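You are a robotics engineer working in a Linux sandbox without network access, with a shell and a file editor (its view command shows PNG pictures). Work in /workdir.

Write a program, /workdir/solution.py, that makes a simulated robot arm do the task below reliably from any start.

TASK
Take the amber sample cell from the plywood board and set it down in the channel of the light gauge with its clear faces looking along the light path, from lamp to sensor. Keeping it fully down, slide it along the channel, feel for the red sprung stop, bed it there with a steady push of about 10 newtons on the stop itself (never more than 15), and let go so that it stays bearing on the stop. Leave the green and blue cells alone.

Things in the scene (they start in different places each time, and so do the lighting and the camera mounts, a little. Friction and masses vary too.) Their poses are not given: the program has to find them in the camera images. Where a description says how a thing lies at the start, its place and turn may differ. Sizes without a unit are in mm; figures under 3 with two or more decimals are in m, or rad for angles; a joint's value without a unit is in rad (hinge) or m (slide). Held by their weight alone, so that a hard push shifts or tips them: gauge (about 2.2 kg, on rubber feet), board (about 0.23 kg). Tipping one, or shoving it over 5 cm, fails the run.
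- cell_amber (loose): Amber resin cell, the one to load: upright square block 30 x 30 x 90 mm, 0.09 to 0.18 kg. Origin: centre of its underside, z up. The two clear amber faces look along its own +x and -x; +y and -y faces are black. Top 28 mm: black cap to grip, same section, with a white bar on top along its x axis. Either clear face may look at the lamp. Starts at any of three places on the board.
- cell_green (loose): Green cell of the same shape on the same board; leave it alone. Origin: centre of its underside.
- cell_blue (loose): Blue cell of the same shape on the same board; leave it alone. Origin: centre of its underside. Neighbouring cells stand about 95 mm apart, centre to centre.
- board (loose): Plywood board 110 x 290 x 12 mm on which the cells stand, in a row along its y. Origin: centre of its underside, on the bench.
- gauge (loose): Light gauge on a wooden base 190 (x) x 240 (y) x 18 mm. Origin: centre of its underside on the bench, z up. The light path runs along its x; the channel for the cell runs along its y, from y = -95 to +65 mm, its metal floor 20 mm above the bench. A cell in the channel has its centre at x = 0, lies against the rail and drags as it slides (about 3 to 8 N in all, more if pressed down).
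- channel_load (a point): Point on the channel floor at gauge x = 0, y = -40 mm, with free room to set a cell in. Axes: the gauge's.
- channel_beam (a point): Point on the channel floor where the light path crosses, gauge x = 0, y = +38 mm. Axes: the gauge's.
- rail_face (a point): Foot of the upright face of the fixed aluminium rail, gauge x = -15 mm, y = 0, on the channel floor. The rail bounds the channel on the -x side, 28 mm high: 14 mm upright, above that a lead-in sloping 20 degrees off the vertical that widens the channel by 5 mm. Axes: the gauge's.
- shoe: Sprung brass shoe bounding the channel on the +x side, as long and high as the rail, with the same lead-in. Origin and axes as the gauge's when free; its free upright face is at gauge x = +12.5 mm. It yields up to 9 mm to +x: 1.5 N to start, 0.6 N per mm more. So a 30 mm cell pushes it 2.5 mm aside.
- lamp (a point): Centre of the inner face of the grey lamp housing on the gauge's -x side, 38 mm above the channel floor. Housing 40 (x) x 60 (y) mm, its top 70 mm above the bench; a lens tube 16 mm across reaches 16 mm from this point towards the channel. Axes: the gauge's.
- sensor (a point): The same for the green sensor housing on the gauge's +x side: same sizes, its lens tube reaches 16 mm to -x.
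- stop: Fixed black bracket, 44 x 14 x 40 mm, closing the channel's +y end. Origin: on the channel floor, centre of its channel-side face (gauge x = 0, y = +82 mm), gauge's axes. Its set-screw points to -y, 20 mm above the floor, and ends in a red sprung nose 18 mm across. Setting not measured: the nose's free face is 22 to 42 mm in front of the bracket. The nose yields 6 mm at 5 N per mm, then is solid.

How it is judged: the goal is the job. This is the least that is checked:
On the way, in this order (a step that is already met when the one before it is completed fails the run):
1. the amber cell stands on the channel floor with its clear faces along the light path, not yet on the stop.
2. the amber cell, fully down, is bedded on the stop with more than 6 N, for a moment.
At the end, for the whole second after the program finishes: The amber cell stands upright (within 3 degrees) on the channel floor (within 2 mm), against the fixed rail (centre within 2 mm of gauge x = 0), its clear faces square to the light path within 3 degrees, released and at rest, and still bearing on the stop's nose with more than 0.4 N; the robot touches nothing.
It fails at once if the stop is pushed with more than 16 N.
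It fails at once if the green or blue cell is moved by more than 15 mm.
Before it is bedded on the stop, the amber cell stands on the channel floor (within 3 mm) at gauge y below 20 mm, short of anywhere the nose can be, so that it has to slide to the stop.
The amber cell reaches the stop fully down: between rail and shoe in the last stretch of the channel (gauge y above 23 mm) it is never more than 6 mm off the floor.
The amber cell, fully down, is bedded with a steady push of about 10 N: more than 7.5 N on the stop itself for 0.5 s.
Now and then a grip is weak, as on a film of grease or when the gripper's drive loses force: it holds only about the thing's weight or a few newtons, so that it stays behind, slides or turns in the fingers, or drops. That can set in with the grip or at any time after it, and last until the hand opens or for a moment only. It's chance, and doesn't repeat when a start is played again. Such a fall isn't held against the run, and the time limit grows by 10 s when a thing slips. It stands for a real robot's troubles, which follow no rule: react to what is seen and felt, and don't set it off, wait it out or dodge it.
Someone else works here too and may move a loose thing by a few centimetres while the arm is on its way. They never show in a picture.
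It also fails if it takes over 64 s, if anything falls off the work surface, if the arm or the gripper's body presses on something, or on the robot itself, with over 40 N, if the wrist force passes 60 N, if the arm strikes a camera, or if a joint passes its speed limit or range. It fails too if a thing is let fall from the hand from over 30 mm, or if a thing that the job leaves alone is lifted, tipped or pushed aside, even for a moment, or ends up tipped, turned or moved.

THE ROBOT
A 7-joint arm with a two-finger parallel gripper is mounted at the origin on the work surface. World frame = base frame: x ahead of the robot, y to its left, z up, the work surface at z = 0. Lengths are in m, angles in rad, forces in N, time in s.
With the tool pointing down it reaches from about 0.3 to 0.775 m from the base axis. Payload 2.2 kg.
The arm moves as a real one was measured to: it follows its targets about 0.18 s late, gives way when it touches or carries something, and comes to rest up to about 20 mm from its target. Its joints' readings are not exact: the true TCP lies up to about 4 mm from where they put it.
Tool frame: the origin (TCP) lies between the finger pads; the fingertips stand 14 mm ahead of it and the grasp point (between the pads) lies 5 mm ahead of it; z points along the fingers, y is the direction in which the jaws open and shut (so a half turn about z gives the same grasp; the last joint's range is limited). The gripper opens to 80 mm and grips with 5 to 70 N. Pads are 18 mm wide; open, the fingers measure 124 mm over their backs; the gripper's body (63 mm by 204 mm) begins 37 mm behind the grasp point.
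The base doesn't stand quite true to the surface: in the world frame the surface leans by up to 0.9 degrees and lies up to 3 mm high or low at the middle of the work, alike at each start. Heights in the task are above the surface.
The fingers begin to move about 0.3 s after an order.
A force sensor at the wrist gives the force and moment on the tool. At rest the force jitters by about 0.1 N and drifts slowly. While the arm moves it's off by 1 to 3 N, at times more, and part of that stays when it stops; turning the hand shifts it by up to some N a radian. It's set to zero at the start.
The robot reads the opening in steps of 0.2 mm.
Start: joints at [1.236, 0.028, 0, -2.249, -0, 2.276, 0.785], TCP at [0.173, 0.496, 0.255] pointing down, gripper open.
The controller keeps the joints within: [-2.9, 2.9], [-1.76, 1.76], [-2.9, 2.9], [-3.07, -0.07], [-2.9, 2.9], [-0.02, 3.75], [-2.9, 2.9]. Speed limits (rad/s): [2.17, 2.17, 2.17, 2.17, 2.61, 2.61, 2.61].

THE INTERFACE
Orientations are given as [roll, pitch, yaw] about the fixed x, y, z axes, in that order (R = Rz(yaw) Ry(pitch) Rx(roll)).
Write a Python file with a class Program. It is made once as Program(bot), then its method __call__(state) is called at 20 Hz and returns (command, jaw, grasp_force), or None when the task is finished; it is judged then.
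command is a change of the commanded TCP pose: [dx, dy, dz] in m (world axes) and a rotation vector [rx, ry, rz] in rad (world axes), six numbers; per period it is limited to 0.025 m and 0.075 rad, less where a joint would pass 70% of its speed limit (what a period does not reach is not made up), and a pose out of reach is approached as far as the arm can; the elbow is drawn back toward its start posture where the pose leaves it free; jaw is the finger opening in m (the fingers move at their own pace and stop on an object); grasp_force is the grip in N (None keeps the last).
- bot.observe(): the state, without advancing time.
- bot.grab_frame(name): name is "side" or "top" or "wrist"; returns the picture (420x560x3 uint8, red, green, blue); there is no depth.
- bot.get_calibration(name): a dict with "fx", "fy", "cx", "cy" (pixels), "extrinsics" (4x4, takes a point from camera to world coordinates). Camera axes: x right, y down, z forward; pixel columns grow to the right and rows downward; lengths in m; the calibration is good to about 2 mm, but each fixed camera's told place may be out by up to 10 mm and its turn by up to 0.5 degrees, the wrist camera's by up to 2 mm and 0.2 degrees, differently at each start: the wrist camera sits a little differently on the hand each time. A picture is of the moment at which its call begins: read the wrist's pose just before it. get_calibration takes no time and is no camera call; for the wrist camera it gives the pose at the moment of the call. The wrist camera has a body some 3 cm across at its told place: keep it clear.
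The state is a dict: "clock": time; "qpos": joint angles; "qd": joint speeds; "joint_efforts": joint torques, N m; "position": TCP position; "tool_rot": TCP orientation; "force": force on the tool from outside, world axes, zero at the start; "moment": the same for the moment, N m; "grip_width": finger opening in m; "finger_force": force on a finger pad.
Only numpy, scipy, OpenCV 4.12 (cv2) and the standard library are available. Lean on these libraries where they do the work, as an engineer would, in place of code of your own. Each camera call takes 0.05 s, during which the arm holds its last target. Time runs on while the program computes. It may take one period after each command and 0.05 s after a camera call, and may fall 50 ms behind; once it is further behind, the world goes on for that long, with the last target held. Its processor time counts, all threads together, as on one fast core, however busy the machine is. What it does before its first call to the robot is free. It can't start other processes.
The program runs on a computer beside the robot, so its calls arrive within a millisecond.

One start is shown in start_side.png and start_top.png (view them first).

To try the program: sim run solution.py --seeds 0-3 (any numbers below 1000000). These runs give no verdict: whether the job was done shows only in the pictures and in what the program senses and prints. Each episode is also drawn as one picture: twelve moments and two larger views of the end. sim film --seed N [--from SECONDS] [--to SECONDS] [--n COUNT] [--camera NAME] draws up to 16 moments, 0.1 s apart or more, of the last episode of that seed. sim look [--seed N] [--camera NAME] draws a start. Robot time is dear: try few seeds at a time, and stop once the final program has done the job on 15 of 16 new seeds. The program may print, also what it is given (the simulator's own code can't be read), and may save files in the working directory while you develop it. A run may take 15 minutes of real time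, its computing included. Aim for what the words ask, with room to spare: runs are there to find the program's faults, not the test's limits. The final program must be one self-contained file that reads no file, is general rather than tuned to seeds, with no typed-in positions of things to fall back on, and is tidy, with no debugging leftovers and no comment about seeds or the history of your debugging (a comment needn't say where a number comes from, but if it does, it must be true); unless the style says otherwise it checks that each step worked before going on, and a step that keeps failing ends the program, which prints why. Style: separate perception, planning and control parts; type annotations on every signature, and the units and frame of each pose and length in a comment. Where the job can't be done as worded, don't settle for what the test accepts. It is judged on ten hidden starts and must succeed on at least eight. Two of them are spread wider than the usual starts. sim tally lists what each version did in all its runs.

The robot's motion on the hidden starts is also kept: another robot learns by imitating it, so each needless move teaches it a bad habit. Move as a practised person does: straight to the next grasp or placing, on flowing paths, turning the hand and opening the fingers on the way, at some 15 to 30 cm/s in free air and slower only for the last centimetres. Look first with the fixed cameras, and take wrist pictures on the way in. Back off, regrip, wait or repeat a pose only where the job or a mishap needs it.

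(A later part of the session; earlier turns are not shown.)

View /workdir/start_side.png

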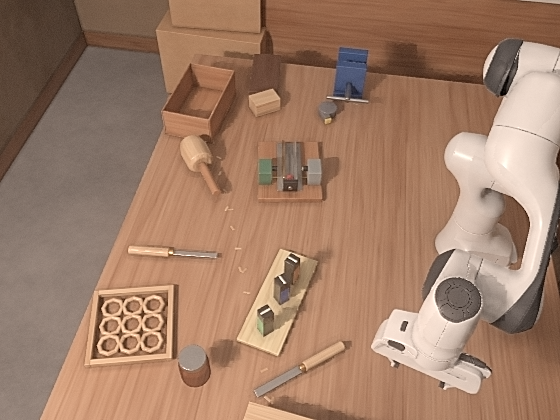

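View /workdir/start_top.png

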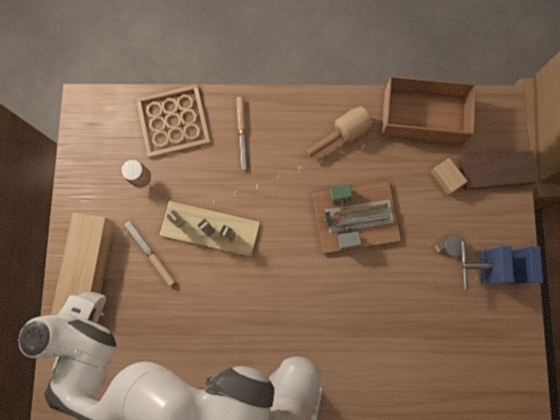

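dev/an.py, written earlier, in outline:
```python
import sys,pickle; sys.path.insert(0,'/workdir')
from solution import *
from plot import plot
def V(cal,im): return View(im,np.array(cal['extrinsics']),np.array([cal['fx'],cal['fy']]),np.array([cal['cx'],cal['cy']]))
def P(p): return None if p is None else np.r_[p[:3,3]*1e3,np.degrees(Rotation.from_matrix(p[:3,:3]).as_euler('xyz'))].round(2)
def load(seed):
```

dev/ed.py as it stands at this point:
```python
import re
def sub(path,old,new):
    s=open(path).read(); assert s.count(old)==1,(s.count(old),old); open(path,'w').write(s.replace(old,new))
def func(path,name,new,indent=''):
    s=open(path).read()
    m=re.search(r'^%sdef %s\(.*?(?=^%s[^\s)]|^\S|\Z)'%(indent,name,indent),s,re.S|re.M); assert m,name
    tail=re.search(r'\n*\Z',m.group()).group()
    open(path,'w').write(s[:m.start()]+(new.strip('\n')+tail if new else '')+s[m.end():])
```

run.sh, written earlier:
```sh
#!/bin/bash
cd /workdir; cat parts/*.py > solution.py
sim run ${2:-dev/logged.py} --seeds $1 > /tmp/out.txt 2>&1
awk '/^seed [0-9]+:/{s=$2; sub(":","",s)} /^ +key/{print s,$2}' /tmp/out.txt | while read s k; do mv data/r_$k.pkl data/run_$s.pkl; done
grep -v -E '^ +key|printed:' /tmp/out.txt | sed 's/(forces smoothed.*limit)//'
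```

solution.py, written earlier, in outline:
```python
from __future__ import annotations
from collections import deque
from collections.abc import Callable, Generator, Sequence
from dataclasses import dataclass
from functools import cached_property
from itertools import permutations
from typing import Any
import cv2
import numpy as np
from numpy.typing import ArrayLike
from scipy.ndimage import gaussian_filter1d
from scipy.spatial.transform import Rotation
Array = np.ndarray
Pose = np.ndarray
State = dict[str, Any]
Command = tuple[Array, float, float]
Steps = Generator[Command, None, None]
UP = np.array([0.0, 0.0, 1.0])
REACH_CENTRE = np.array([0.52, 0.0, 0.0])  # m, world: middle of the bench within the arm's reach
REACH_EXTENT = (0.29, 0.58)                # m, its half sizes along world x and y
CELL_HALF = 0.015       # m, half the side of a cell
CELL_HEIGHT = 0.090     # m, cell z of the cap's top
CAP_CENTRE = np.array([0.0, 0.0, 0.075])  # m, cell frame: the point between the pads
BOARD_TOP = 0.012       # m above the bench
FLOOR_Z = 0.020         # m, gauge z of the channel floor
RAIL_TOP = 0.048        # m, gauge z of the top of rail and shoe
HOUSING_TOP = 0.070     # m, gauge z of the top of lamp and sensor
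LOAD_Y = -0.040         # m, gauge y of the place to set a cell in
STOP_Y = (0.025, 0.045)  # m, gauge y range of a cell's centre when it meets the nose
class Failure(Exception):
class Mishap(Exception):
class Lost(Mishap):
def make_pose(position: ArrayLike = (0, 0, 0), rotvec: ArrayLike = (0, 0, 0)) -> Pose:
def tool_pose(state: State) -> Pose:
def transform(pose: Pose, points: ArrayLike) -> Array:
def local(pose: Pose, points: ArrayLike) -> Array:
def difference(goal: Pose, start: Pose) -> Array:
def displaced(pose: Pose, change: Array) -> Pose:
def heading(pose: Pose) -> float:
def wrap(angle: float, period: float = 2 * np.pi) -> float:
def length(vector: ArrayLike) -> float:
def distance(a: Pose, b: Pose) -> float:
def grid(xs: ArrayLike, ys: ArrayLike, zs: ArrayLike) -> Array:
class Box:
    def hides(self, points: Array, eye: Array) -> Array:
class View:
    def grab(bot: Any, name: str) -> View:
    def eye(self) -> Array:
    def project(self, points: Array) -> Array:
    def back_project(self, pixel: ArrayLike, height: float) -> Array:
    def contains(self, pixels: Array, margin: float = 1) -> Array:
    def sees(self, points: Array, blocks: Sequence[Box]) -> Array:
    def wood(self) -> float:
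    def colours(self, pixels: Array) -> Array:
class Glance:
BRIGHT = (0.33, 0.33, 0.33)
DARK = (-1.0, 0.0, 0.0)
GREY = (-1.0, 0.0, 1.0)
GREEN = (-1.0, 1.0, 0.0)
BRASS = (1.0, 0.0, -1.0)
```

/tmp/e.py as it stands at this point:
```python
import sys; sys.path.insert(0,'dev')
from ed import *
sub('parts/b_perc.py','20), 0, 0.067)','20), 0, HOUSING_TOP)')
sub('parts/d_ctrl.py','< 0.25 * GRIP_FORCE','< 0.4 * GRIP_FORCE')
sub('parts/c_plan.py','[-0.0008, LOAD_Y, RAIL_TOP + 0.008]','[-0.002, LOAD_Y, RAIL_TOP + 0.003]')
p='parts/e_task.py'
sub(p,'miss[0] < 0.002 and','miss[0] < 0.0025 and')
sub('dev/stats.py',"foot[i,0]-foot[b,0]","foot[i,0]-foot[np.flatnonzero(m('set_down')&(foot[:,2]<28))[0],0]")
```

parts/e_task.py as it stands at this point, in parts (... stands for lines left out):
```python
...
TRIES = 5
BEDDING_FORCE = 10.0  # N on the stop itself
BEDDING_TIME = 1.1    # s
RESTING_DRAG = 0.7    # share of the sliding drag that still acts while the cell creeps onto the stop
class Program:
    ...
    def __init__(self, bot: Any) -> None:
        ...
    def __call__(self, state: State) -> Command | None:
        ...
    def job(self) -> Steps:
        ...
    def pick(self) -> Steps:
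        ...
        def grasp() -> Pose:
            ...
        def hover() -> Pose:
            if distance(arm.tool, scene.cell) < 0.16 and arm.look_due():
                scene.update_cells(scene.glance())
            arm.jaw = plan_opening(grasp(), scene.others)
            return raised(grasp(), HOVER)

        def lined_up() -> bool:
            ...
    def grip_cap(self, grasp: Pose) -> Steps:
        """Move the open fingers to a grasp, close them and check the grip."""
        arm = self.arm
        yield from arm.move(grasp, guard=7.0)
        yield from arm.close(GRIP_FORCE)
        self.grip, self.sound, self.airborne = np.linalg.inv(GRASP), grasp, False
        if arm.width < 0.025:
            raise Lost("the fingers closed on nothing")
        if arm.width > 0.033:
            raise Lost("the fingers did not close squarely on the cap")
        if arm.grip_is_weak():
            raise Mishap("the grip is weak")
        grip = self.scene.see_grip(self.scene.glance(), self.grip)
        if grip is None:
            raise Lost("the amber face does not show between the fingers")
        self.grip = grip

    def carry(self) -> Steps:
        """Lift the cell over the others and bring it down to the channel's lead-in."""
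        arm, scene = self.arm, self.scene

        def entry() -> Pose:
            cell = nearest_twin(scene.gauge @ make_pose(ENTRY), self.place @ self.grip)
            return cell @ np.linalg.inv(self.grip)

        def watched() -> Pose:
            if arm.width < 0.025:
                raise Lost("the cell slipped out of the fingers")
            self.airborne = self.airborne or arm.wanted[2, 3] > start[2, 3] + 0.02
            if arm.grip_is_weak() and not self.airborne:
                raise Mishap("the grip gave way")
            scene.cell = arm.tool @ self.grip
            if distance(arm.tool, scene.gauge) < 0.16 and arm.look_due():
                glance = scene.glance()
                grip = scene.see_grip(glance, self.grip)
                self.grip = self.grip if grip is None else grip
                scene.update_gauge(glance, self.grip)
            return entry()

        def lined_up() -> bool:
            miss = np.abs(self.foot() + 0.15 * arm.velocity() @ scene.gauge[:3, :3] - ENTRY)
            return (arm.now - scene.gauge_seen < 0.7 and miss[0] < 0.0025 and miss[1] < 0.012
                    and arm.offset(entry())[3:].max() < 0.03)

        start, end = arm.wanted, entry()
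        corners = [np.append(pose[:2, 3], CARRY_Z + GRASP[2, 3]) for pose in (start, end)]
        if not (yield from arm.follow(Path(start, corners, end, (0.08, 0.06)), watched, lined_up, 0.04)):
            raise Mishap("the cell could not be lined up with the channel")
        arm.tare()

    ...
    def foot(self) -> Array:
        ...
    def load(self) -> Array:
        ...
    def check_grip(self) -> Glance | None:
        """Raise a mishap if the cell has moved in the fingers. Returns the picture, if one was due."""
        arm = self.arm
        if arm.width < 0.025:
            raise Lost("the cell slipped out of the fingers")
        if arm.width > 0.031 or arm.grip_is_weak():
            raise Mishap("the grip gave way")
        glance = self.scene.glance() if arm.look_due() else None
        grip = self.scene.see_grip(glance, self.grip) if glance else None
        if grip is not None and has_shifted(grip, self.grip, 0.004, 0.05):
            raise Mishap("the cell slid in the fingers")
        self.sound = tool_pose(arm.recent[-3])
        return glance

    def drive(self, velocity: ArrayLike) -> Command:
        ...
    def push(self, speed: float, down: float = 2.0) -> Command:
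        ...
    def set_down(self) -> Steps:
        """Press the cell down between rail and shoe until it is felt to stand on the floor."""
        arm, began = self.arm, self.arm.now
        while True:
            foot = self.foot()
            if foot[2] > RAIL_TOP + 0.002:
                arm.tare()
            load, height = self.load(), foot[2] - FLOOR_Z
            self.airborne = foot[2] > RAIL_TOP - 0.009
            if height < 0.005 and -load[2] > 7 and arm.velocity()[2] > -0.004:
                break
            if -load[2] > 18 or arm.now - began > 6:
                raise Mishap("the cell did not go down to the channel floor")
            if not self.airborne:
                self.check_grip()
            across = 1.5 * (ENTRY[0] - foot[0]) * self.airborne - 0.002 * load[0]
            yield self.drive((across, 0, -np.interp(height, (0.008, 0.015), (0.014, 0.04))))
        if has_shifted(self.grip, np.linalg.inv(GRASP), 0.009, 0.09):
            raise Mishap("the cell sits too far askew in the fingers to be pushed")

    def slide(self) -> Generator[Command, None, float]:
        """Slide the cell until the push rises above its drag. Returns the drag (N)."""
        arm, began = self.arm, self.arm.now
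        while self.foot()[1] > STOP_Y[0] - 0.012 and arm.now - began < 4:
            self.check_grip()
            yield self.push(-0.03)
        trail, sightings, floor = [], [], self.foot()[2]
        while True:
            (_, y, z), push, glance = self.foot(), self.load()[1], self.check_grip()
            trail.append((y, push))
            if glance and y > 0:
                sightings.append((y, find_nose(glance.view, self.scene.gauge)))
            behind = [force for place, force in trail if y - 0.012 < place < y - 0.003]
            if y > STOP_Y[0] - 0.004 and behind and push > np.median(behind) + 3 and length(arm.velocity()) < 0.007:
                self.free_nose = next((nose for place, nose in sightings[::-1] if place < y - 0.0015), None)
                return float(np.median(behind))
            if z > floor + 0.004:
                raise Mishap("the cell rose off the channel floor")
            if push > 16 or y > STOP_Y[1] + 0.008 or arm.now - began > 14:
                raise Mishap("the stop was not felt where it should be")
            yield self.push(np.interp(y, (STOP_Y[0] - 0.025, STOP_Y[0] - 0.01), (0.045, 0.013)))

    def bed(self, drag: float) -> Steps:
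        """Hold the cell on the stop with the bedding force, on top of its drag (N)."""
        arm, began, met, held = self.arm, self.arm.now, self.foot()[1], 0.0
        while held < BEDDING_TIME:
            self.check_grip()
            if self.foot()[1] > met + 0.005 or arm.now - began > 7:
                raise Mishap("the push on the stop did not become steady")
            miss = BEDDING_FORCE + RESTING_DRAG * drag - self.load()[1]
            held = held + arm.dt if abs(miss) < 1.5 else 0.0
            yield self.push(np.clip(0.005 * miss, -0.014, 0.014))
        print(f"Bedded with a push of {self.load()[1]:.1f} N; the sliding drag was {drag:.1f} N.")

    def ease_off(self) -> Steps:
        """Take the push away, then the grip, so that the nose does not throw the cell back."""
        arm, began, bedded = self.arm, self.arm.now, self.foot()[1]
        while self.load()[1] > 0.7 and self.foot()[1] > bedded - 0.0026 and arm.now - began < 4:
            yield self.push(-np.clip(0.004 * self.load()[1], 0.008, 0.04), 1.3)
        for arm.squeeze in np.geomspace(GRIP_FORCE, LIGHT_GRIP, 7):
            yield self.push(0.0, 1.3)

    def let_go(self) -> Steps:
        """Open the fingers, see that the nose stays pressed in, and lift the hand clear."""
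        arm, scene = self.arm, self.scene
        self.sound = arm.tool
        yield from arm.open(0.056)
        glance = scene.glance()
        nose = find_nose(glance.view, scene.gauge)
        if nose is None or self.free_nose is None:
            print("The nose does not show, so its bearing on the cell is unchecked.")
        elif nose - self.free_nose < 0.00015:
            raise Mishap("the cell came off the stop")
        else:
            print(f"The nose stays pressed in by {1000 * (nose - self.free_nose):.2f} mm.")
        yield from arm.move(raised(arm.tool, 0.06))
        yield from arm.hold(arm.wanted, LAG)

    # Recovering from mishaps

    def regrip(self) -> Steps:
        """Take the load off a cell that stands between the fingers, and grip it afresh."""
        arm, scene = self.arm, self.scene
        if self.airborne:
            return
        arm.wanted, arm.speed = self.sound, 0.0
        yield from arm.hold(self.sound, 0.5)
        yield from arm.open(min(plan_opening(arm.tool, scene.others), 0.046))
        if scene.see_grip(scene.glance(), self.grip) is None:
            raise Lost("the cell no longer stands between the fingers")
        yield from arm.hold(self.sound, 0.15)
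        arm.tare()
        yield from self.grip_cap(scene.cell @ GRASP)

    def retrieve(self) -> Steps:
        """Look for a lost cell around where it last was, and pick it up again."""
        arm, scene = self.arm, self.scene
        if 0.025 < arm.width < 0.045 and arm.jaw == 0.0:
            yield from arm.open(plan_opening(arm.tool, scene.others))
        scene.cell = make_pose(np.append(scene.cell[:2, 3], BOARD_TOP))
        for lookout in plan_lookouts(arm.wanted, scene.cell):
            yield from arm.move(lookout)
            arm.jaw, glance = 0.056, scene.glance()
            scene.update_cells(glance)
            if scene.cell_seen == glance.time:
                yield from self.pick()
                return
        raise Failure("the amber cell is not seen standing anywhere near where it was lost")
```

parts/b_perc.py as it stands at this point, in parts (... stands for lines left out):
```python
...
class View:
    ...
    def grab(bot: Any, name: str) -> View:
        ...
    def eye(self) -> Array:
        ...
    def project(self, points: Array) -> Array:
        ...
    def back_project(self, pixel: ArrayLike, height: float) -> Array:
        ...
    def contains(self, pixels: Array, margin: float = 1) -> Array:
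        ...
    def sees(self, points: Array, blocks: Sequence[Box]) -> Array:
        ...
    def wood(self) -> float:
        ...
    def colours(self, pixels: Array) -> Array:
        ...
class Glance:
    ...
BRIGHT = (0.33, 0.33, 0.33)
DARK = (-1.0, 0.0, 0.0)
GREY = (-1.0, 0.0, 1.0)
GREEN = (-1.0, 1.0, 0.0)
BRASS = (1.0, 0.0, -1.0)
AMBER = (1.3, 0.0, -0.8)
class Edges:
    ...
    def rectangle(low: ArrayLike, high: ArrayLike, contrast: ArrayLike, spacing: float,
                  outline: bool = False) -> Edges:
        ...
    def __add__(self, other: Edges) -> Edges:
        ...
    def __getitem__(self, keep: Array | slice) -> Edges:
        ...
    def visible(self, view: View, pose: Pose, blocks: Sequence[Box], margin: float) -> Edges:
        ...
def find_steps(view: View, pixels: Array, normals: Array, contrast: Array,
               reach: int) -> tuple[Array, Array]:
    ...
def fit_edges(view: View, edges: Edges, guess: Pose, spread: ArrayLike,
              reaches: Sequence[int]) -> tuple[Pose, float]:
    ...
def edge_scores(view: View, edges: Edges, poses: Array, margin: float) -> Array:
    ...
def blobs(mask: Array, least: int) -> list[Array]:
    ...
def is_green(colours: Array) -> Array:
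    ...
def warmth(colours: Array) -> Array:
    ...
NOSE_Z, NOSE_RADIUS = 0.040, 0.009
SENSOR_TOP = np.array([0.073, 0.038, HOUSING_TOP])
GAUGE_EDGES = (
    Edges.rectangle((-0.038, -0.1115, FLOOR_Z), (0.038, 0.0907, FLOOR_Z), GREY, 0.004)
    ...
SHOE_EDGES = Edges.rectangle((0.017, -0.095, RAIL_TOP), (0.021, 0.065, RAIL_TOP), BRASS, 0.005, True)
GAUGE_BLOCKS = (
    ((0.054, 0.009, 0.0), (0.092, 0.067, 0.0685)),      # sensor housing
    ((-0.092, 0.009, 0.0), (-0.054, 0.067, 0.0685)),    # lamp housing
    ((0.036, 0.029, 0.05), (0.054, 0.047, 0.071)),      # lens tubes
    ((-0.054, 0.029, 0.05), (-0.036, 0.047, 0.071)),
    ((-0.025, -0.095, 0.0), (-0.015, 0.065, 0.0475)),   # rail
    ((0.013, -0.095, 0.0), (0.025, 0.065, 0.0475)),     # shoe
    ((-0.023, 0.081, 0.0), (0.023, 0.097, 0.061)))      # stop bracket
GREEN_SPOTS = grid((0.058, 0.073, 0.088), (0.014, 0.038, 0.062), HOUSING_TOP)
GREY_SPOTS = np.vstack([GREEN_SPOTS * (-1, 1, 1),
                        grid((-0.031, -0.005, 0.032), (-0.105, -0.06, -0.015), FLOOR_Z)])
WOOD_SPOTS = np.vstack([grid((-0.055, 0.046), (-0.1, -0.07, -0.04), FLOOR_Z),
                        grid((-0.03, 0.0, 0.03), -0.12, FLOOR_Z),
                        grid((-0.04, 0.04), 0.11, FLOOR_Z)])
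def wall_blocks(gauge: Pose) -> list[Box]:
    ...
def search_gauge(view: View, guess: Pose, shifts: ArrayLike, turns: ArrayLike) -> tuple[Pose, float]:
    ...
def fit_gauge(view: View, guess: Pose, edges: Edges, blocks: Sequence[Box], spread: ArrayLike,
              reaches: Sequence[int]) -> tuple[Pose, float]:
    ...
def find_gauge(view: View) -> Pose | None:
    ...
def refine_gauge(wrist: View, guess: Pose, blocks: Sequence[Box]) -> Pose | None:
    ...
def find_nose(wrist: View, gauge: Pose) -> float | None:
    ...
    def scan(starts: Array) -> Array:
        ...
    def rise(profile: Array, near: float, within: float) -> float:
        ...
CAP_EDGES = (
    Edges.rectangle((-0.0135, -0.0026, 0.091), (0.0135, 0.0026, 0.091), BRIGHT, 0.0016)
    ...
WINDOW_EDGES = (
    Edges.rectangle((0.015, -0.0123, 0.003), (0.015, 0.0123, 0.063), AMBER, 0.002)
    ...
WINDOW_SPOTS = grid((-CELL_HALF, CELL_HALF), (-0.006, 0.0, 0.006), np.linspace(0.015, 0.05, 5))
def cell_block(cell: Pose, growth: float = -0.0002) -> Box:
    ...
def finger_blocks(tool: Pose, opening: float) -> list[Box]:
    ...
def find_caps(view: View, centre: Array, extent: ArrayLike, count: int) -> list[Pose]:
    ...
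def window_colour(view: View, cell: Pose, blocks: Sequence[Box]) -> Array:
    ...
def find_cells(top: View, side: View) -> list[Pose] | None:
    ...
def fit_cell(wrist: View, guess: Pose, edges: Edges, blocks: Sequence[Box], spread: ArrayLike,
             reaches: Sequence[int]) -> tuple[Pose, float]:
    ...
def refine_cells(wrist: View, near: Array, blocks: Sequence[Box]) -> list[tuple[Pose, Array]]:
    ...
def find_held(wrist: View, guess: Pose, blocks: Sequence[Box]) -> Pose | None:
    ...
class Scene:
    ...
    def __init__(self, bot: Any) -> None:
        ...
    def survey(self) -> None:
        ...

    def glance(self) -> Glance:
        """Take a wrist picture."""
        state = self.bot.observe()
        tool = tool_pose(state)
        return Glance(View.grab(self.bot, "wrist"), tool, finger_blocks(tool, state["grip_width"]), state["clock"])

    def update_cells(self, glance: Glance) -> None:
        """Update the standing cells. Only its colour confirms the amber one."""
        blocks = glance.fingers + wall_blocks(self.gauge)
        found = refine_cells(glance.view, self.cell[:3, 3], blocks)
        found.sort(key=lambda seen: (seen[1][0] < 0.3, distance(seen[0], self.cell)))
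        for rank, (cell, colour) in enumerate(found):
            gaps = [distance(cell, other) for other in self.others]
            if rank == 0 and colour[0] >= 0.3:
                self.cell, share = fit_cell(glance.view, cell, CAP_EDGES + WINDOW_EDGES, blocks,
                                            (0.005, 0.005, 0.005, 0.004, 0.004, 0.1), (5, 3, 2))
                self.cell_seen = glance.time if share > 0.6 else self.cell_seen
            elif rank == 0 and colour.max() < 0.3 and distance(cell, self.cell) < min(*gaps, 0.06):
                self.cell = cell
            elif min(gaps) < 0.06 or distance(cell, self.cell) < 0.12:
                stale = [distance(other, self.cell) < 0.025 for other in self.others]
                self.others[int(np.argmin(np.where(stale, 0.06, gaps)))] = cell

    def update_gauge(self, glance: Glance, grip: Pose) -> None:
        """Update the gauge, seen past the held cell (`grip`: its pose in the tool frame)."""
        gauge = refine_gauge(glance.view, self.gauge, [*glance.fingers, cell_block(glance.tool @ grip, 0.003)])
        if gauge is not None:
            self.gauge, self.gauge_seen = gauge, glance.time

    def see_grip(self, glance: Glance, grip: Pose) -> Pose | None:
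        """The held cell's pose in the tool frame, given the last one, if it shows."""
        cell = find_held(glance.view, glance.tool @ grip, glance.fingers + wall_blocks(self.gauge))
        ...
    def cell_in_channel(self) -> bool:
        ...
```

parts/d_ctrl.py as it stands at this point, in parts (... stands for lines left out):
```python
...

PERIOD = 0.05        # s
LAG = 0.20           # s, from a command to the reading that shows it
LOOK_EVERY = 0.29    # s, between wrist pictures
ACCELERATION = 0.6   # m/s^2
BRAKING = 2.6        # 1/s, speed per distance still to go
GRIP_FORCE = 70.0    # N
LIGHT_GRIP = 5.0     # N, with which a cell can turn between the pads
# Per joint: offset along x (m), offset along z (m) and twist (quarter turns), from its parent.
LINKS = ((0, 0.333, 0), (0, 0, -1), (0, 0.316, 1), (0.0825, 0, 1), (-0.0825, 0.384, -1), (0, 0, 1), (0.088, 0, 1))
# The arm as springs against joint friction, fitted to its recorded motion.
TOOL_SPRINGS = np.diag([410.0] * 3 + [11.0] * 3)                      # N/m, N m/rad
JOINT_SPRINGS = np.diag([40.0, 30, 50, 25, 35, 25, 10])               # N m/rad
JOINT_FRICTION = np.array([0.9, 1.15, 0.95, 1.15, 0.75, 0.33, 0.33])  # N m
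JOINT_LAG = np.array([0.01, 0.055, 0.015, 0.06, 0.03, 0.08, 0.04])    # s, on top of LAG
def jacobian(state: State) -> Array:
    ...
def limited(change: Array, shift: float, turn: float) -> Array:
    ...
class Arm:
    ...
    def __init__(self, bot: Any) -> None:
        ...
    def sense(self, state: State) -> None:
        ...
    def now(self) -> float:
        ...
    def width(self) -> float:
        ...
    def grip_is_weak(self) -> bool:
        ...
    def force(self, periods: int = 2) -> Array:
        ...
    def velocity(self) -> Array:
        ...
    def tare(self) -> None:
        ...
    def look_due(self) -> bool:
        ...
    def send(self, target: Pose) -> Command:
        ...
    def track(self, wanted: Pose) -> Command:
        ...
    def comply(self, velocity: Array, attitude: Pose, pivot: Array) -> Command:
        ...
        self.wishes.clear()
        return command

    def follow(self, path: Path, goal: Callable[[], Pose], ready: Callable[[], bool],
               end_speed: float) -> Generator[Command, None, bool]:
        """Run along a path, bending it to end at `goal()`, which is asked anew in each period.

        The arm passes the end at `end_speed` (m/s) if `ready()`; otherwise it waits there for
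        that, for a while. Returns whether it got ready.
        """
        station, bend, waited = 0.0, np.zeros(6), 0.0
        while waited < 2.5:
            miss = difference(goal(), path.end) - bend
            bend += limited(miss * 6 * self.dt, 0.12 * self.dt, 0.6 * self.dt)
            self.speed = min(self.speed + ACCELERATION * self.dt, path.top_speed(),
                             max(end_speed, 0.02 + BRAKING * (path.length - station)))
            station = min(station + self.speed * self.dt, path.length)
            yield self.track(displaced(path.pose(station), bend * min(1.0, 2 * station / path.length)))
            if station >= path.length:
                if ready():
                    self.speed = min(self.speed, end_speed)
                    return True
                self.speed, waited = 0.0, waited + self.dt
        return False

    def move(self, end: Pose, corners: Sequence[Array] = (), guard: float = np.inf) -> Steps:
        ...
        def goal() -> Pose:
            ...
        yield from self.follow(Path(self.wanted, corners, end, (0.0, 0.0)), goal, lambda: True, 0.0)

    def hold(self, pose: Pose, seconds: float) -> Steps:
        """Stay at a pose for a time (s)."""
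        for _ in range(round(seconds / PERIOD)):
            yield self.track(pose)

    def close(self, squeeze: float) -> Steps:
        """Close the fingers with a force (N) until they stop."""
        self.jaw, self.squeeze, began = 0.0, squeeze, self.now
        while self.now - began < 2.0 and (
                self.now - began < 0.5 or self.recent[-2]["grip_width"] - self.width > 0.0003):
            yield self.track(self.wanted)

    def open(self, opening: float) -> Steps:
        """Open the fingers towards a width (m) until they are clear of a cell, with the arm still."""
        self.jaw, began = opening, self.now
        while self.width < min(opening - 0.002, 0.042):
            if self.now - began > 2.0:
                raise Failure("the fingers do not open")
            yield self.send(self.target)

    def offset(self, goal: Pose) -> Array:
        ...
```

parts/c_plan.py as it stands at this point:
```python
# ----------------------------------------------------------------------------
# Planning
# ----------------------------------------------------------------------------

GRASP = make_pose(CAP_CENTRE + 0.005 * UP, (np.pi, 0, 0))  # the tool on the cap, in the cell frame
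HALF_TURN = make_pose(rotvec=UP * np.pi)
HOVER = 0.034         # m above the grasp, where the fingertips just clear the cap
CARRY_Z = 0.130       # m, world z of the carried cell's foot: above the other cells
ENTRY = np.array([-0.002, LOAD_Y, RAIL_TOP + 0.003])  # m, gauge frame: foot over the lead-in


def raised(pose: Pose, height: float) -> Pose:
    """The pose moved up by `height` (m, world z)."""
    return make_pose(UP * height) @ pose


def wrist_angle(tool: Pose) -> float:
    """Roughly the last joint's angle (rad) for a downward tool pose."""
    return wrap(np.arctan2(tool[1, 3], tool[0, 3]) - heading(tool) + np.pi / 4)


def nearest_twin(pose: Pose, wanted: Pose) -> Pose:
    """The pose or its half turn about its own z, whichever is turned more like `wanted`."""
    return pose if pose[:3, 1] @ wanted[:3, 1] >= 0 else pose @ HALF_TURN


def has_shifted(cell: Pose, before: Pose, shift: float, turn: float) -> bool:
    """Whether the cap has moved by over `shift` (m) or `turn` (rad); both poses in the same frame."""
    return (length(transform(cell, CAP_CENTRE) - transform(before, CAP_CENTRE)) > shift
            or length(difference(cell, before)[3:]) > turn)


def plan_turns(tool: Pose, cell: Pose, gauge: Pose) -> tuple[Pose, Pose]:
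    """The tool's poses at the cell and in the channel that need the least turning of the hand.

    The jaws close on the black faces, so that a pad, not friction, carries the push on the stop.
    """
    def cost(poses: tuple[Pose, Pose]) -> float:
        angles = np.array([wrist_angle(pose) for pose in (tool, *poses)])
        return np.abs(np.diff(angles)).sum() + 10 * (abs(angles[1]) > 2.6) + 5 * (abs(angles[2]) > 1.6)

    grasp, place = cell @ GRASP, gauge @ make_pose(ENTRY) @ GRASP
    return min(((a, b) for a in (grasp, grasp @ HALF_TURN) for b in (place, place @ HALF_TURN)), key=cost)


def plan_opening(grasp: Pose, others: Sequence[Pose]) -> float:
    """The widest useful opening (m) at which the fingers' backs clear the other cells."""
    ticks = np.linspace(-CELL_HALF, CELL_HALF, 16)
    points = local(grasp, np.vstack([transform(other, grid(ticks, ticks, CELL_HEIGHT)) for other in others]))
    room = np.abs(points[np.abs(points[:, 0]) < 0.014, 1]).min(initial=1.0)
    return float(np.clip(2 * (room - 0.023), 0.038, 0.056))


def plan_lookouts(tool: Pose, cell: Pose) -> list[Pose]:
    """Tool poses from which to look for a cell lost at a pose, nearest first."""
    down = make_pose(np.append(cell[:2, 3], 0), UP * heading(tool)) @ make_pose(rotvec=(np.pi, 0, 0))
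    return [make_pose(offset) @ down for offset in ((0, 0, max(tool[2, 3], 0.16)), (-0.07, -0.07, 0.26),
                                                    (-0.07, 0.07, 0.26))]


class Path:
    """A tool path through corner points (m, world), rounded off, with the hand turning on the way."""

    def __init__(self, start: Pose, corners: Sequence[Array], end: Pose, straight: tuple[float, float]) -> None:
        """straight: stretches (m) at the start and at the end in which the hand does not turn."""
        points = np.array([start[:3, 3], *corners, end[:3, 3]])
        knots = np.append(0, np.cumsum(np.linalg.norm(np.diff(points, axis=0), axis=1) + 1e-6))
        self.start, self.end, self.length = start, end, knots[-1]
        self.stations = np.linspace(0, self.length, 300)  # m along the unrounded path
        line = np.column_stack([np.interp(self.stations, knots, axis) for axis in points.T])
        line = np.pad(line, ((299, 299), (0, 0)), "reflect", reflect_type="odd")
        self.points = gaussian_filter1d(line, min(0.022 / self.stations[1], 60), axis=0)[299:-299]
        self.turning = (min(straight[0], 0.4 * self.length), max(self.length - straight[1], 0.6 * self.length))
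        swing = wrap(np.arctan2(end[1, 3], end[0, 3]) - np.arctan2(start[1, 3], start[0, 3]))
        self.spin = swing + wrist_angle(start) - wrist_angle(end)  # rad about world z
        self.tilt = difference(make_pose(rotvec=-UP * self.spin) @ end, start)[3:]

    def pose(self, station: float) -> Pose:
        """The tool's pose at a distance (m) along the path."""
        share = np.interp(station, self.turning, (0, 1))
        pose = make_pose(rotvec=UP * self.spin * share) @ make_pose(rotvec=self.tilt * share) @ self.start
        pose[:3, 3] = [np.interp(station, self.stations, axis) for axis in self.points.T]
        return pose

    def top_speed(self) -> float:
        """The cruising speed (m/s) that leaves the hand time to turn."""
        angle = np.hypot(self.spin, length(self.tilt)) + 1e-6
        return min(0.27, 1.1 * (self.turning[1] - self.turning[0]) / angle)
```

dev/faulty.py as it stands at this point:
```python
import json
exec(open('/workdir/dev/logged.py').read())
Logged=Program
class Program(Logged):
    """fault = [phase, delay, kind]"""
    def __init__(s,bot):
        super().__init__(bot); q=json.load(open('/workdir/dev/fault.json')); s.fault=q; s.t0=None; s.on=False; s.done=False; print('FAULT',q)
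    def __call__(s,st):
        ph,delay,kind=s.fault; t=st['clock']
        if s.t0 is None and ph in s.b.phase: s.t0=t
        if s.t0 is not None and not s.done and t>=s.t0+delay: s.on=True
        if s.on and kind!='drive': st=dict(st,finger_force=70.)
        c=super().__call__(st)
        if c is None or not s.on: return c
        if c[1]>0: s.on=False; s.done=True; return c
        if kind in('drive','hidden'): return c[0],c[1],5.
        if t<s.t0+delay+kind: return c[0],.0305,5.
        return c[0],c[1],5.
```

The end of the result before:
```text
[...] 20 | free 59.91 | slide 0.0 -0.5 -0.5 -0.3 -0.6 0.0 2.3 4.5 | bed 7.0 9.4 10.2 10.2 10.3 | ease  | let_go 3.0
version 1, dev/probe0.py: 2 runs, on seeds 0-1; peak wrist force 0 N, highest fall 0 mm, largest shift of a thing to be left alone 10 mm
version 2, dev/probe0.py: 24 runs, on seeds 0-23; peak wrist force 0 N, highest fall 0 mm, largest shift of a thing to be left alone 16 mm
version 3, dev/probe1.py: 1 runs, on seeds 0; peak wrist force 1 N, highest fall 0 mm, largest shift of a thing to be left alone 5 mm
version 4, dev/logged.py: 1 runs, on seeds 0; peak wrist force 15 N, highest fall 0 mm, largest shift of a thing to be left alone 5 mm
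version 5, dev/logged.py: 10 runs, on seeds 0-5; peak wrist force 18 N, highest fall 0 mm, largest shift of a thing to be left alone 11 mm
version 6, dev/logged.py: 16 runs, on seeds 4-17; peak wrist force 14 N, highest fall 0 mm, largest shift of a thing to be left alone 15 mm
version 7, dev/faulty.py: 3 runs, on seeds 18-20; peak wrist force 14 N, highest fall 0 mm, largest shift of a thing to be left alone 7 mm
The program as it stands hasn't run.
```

```bash
cd /workdir; python3 dev/an.py 18 8 22; python3 - <<'E'
import sys; sys.path.insert(0,'dev')
from an import *
import solution as S
L,pics=load(18); sheet([p for p in pics if 8.9<p[0]['clock']<17])
fe=S.fit_edges
def f(*a): r=fe(*a); print('      fit',len(a[1].points),P(nearest_twin(np.linalg.inv(L[-1]['gauge'])@r[0],np.eye(4))),'%.2f'%r[1]); return r
S.fit_edges=f
for st,cal,im,n,ph in pics:
    if 'regrip' in ph or 'close' in ph:
        l=[l for l in L if l['st']['clock']<st['clock']-.01][-1]; tool=tool_pose(st); print(st['clock'],ph,P(l['grip']@GRASP)); find_held(V(cal,im),tool@l['grip'],finger_blocks(tool,st['grip_width'])+wall_blocks(l['gauge']))
E
```

View /workdir/pics/p.png

View /workdir/pics/w.png

```text
3.8 pick/grip_cap/close [  0.   0.  80. 180.   0.   0.]
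      fit 84 [-271.15  216.18   78.7   177.57    0.56  -95.69] 1.00
10.2 regrip/open [-0.47  1.1  -3.45  0.16  0.54  0.02]
      fit 48 [-0.73 -9.47 22.6   1.06 -0.58 -0.73] 0.29
      fit 84 [-21.3  -12.79  18.92  -3.68  12.69  -0.52] 0.57
13.05 retrieve/pick/grip_cap/close [-0.47  1.1  -3.45  0.16  0.54  0.02]
      fit 57 [-2.43 -5.99 21.81  2.68 -0.03  1.81] 1.00
13.1 retrieve/pick/grip_cap/close [-0.31  1.67 -1.91  1.93 -0.2  -0.  ]
      fit 56 [-2.51 -5.94 21.82  2.75  0.04  1.75] 1.00
15.5 regrip/open [-0.31  1.67 -1.91  1.93 -0.2  -0.  ]
      fit 48 [-0.71 -6.23 21.56 -1.48 -1.4  -0.13] 1.00
16.4 regrip/grip_cap/close [-0.31  1.67 -1.91  1.93 -0.2  -0.  ]
      fit 52 [-0.76 -6.13 21.82 -0.06 -1.03 -0.45] 1.00
16.45 regrip/grip_cap/close [-2.45  0.86  1.49  1.5  -0.22 -0.  ]
      fit 54 [-0.81 -6.15 21.63 -0.07 -1.09 -0.45] 1.00
```

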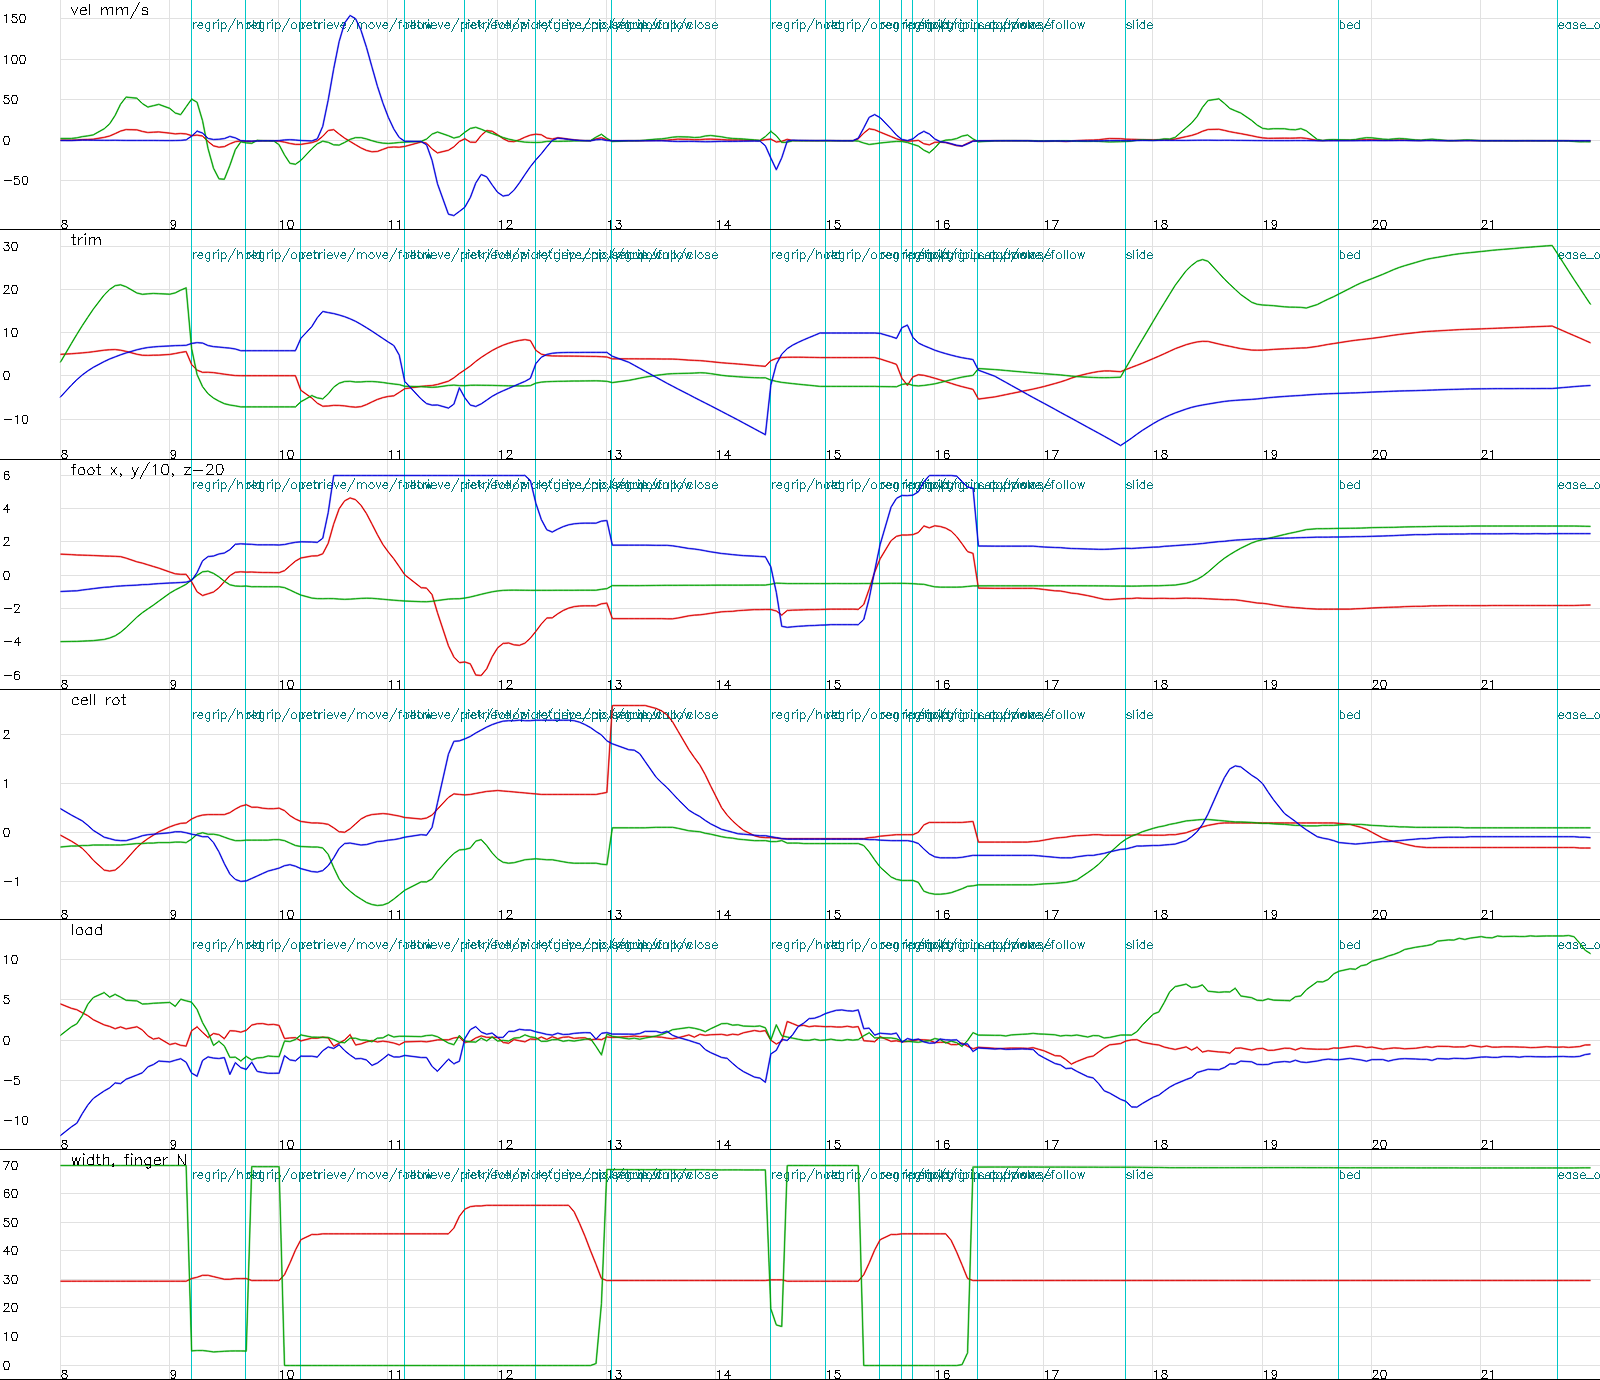

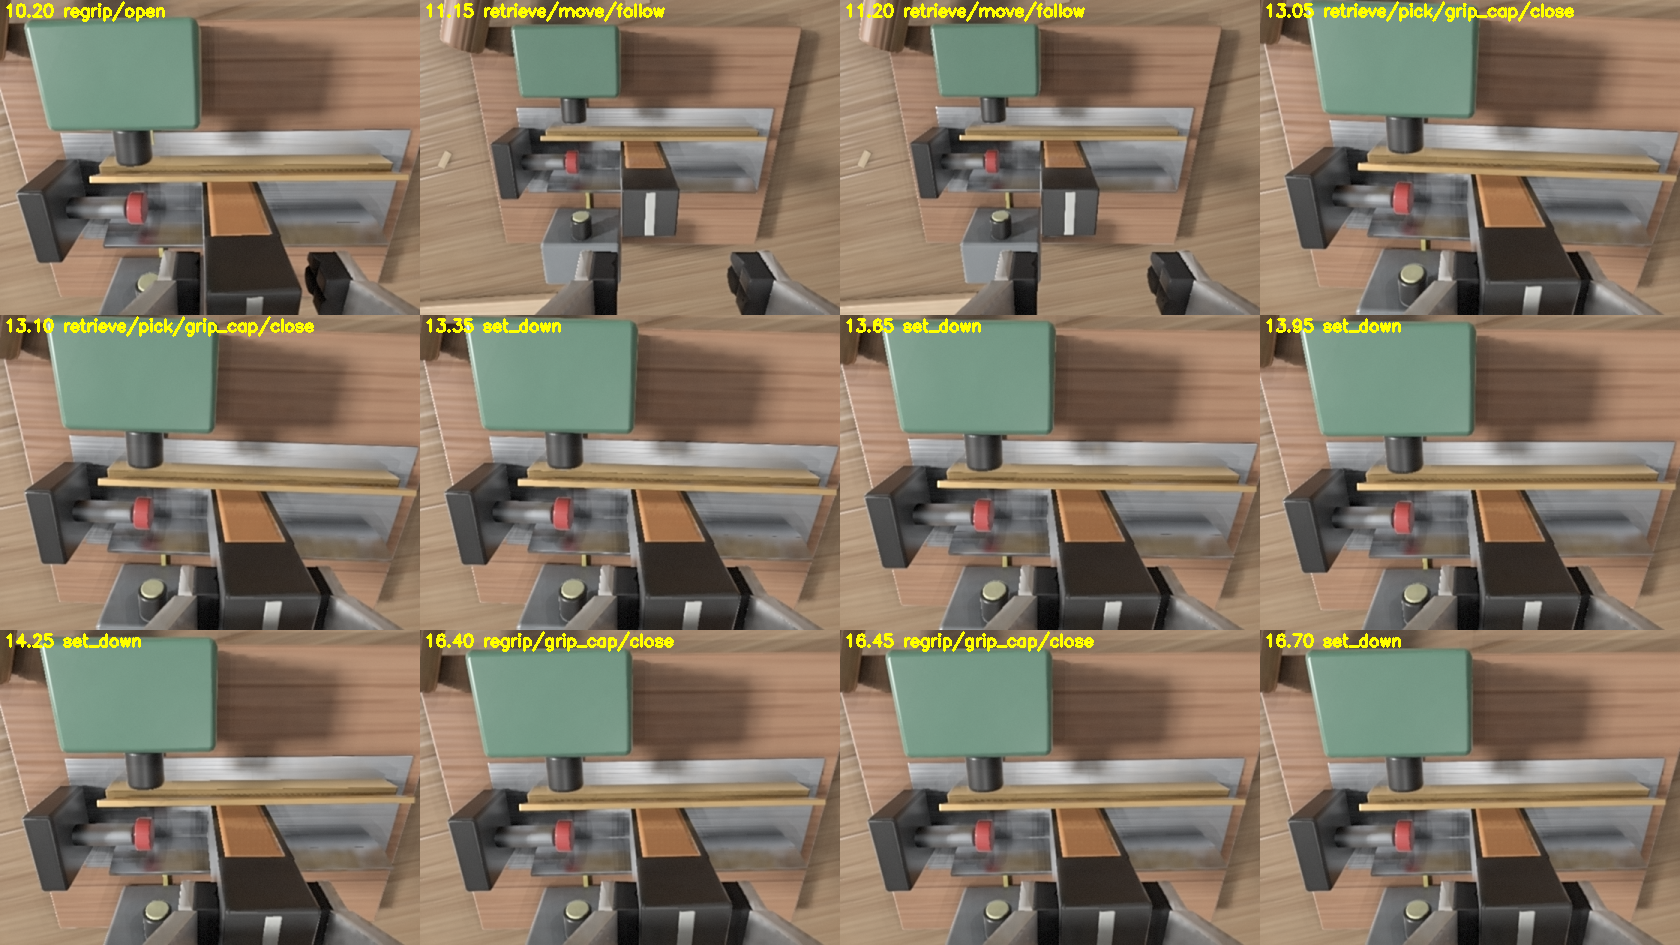

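```bash
cd /workdir; cat > /tmp/e.py <<'E'
import sys; sys.path.insert(0,'dev')
from ed import *
p='parts/b_perc.py'
func(p,'update_cells','''
    def update_cells(self, glance: Glance) -> None:
        """Update the standing cells. Only its colour confirms the amber one."""
        blocks = glance.fingers + wall_blocks(self.gauge)
        found = refine_cells(glance.view, self.cell[:3, 3], blocks)
        if not found:
            return
        found.sort(key=lambda seen: (seen[1][0] < 0.3, distance(seen[0], self.cell)))
        cell, colour = found[0]
        if colour[0] >= 0.3:
            self.cell, share = fit_cell(glance.view, cell, CAP_EDGES + WINDOW_EDGES, blocks,
                                        (0.005, 0.005, 0.005, 0.004, 0.004, 0.1), (5, 3, 2))
            if share > 0.6:
                self.cell_seen = glance.time
        elif colour.max() < 0.3 and distance(cell, self.cell) < min(
                [0.06, *(distance(cell, other) for other in self.others)]):
            self.cell = cell
        cells = [pose for pose, _ in found]
        unseen = [other for other in self.others if all(distance(other, pose) > 0.03 for pose in cells)]
        self.others = [other for other in cells + unseen if distance(other, self.cell) > 0.025]
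''','    ')
p='parts/d_ctrl.py'
sub(p,'''            self.speed = min(self.speed + ACCELERATION * self.dt, path.top_speed(),
                             max(end_speed, 0.02 + BRAKING * (path.length - station)))
''','''            room = path.length - station - np.clip(2 * (length(miss[:3]) - 0.005), 0, 0.04)
            self.speed = min(self.speed + ACCELERATION * self.dt, path.top_speed(),
                             max(end_speed, 0.02 + BRAKING * room) if room >= 0 else 0.0)
''')
sub(p,'''        The arm passes the end at `end_speed` (m/s) if `ready()`; otherwise it waits there for
        that, for a while. Returns whether it got ready.
''','''        The last centimetres wait until a large bend is made. The arm passes the end at `end_speed`
        (m/s) if `ready()`; otherwise it waits there for a while. Returns whether it got ready.
''')
sub(p,'''    def close(self, squeeze: float) -> Steps:
        """Close the fingers with a force (N) until they stop."""
        self.jaw, self.squeeze, began = 0.0, squeeze, self.now
''','''    def relax(self, pose: Pose) -> Steps:
        """Let the arm settle towards a pose without straining against what it holds."""
        self.lead, self.speed = np.zeros(6), 0.0
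        for _ in range(round(2 * LAG / PERIOD)):
            yield self.send(displaced(pose, self.trim))
        self.wanted = self.tool
        self.wishes.clear()

    def close(self) -> Steps:
        """Close the fingers with the full grip force until they stop."""
        self.jaw, self.squeeze, began = 0.0, GRIP_FORCE, self.now
''')
sub(p,'while self.width < min(opening - 0.002, 0.042):','while self.now - began < 0.4 or self.width < min(opening - 0.002, 0.042):')
sub(p,'with which a cell can turn between the pads','with which a cell can settle between the pads')
p='parts/e_task.py'
sub(p,'arm.close(GRIP_FORCE)','arm.close()')
sub(p,'''        if grip is not None and has_shifted(grip, self.grip, 0.004, 0.05):
            raise Mishap("the cell slid in the fingers")
''','''        if grip is not None:
            if has_shifted(grip, self.grip, 0.004, 0.06):
                raise Mishap("the cell slid in the fingers")
            # The soft pads let the cell lean a little along the channel: follow that, smoothed.
            lean = difference(np.linalg.inv(self.grip) @ grip, np.eye(4)) * (0, 0.3, 0, 0.3, 0, 0)
            self.grip = self.grip @ make_pose(lean[:3], lean[3:])
''')
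sub(p,'''            self.airborne = foot[2] > RAIL_TOP - 0.009
''','''            self.airborne = foot[2] > WEDGED_Z
''')
sub(p,'''            if not self.airborne:
                self.check_grip()
            across = 1.5 * (ENTRY[0] - foot[0]) * self.airborne - 0.002 * load[0]
''','''            if self.airborne:
                self.check_held()
                self.sound = arm.tool
            else:
                self.check_grip()
            across = 1.5 * (ENTRY[0] - foot[0]) * (foot[2] > RAIL_TOP - 0.006) - 0.002 * load[0]
''')
sub(p,'''        arm = self.arm
        if arm.width < 0.025:
            raise Lost("the cell slipped out of the fingers")
''','''        arm = self.arm
        self.check_held()
''')
sub(p,'''            if arm.width < 0.025:
                raise Lost("the cell slipped out of the fingers")
''','''            self.check_held()
''')
sub(p,'            scene.cell = arm.tool @ self.grip\n','')
sub(p,'''    def carry(self)''','''    def check_held(self) -> None:
        """Raise a mishap if the fingers are empty; otherwise note where the cell is."""
        if self.arm.width < 0.025:
            raise Lost("the cell slipped out of the fingers")
        self.scene.cell = self.arm.tool @ self.grip

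    def carry(self)''')
sub(p,'TRIES = 5\n','TRIES = 5\nWEDGED_Z = 0.036      # m, gauge z of a cell\'s foot below which the lead-in holds it\n')
sub(p,'STOP_Y[0] - 0.012 and','STOP_Y[0] - 0.015 and')
sub(p,'''        """Slide the cell until the push rises above its drag. Returns the drag (N)."""''','''        """Slide the cell until the push rises above its drag. Returns the drag (N).

        A cell that a mishap has left near the stop is first drawn back, so that its drag can be felt.
        """''')
sub(p,'''        print(f"Bedded with a push of {self.load()[1]:.1f} N; the sliding drag was {drag:.1f} N.")
''','''        print(f"Pushing with {self.load()[1]:.1f} N; the sliding drag was {drag:.1f} N.")
        self.check_nose(self.scene.glance(), 0.0013, "bedded")

    def check_nose(self, glance: Glance, least: float, moment: str) -> None:
        """Raise a mishap if the nose is seen to be pressed in by less than `least` (m)."""
        nose = find_nose(glance.view, self.scene.gauge)
        if nose is None or self.free_nose is None:
            print(f"With the cell {moment}, the nose does not show and is unchecked.")
            return
        print(f"With the cell {moment}, the nose is pressed in by {1000 * (nose - self.free_nose):.2f} mm.")
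        if nose - self.free_nose < least:
            raise Mishap(f"the {moment} cell bears too lightly on the stop")
''')
sub(p,'''        for arm.squeeze in np.geomspace(GRIP_FORCE, LIGHT_GRIP, 7):
''','''        for squeeze in np.geomspace(GRIP_FORCE, LIGHT_GRIP, 7):
            arm.squeeze = float(squeeze)
''')
func(p,'let_go','''
    def let_go(self) -> Steps:
        """Open the fingers, see that the cell stays upright on the stop, and lift the hand clear."""
        arm, scene = self.arm, self.scene
        self.sound = arm.tool
        yield from arm.open(WIDE_OPENING)
        glance = scene.glance()
        self.check_nose(glance, 0.00015, "released")
        if scene.see_grip(glance, self.grip) is not None and abs(scene.cell[:3, 2] @ scene.gauge[:3, 1]) > 0.04:
            raise Mishap("the released cell leans")
        yield from arm.move(raised(arm.tool, 0.06))
        yield from arm.hold(arm.wanted, LAG)
''','    ')
func(p,'regrip','''
    def regrip(self) -> Steps:
        """Take the load off a cell that stands between the fingers, and grip it afresh.

        A cell that is still in the air stays in the hand.
        """
        arm, scene = self.arm, self.scene
        if self.airborne:
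            return
        yield from arm.relax(raised(self.sound, min(0.0, arm.tool[2, 3] - self.sound[2, 3])))
        scene.cell = arm.tool @ self.grip
        yield from arm.open(min(plan_opening(arm.tool, scene.others), 0.046))
        glance = scene.glance()
        if scene.see_grip(glance, np.linalg.inv(glance.tool) @ scene.cell) is None:
            raise Lost("the cell no longer stands between the fingers")
        yield from arm.hold(arm.tool, 0.15)
        arm.tare()
        yield from self.grip_cap(scene.cell @ GRASP)
''','    ')
sub(p,'if 0.025 < arm.width < 0.045 and arm.jaw == 0.0:','if arm.width > 0.025 and arm.jaw == 0.0:')
sub(p,'arm.jaw, glance = 0.056, scene.glance()','arm.jaw, glance = WIDE_OPENING, scene.glance()')
p='parts/c_plan.py'
sub(p,'0.038, 0.056))','0.038, WIDE_OPENING))')
sub(p,'HOVER = ','WIDE_OPENING = 0.056  # m between the fingers, where there is room\nHOVER = ')
sub('dev/faulty.py',"        ph,delay,kind=s.fault; t=st['clock']\n","""        ph,delay,kind=s.fault; t=st['clock']
        if t==0 and ph in('swap','shift'):
            sc=s.scene; sv=sc.survey
            def survey():
                sv()
                if ph=='swap': sc.cell,sc.others[0]=sc.others[0],sc.cell
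                else: sc.cell=S.make_pose((.025,-.03,0))@sc.cell@S.make_pose(rotvec=(0,0,.4))
            sc.survey=survey
""")
E
python3 /tmp/e.py
f(){ echo "$2" > dev/fault.json; dev/run.sh $1 dev/faulty.py | grep -v -E 'drawn|1 run'; }
f 21 '["carry",1.5,"drive"]'; f 22 '["carry",-0.0,0.8]'; f 23 '["swap",0,0]'; f 24 '["shift",0,0]'; f 18 '["slide",1.2,"drive"]'
```

```text
seed 21: ran (21.95 s)
  peaks : {'wrist_N': 12.85, 'joint_speed': 0.37}
    FAULT ['carry', 1.5, 'drive']
    Mishap at 8.0 s: the grip gave way.
    Pushing with 12.9 N; the sliding drag was 4.3 N.
    With the cell bedded, the nose is pressed in by 2.08 mm.
    With the cell released, the nose is pressed in by 0.35 mm.
    Done: the amber cell is bedded on the stop and released.
seed 22: ran (9.85 s)
  peaks : {'wrist_N': 3.39, 'joint_speed': 0.33}
    FAULT ['carry', -0.0, 0.8]
    Mishap at 5.2 s: the cell slipped out of the fingers.
    Stopped: the amber cell is not seen standing anywhere near where it was lost.
seed 23: ran (10.3 s)
  peaks : {'wrist_N': 1.91, 'joint_speed': 0.31}
    FAULT ['swap', 0, 0]
    Mishap at 5.6 s: the amber cell is not where it was expected.
    Stopped: the amber cell is not seen standing anywhere near where it was lost.
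seed 24: ran (19.75 s)
  peaks : {'wrist_N': 12.93, 'joint_speed': 0.36}; upsets: ['gauge was moved 35 mm at 5.9 s']
    FAULT ['shift', 0, 0]
    Pushing with 12.8 N; the sliding drag was 4.6 N.
    With the cell bedded, the nose is pressed in by 2.02 mm.
    With the cell released, the nose is pressed in by 0.65 mm.
    Done: the amber cell is bedded on the stop and released.
seed 18: ran (36.55 s)
  peaks : {'wrist_N': 14.14, 'joint_speed': 0.43}; upsets: ['gauge was moved 35 mm at 5.6 s']
    FAULT ['slide', 1.2, 'drive']
    Mishap at 9.2 s: the grip gave way.
    Mishap at 16.4 s: the grip gave way.
    Mishap at 18.4 s: the grip gave way.
    Mishap at 23.1 s: the grip gave way.
    Pushing with 14.1 N; the sliding drag was 4.9 N.
    With the cell bedded, the nose is pressed in by 2.18 mm.
    With the cell released, the nose is pressed in by 0.65 mm.
    Done: the amber cell is bedded on the stop and released.
```

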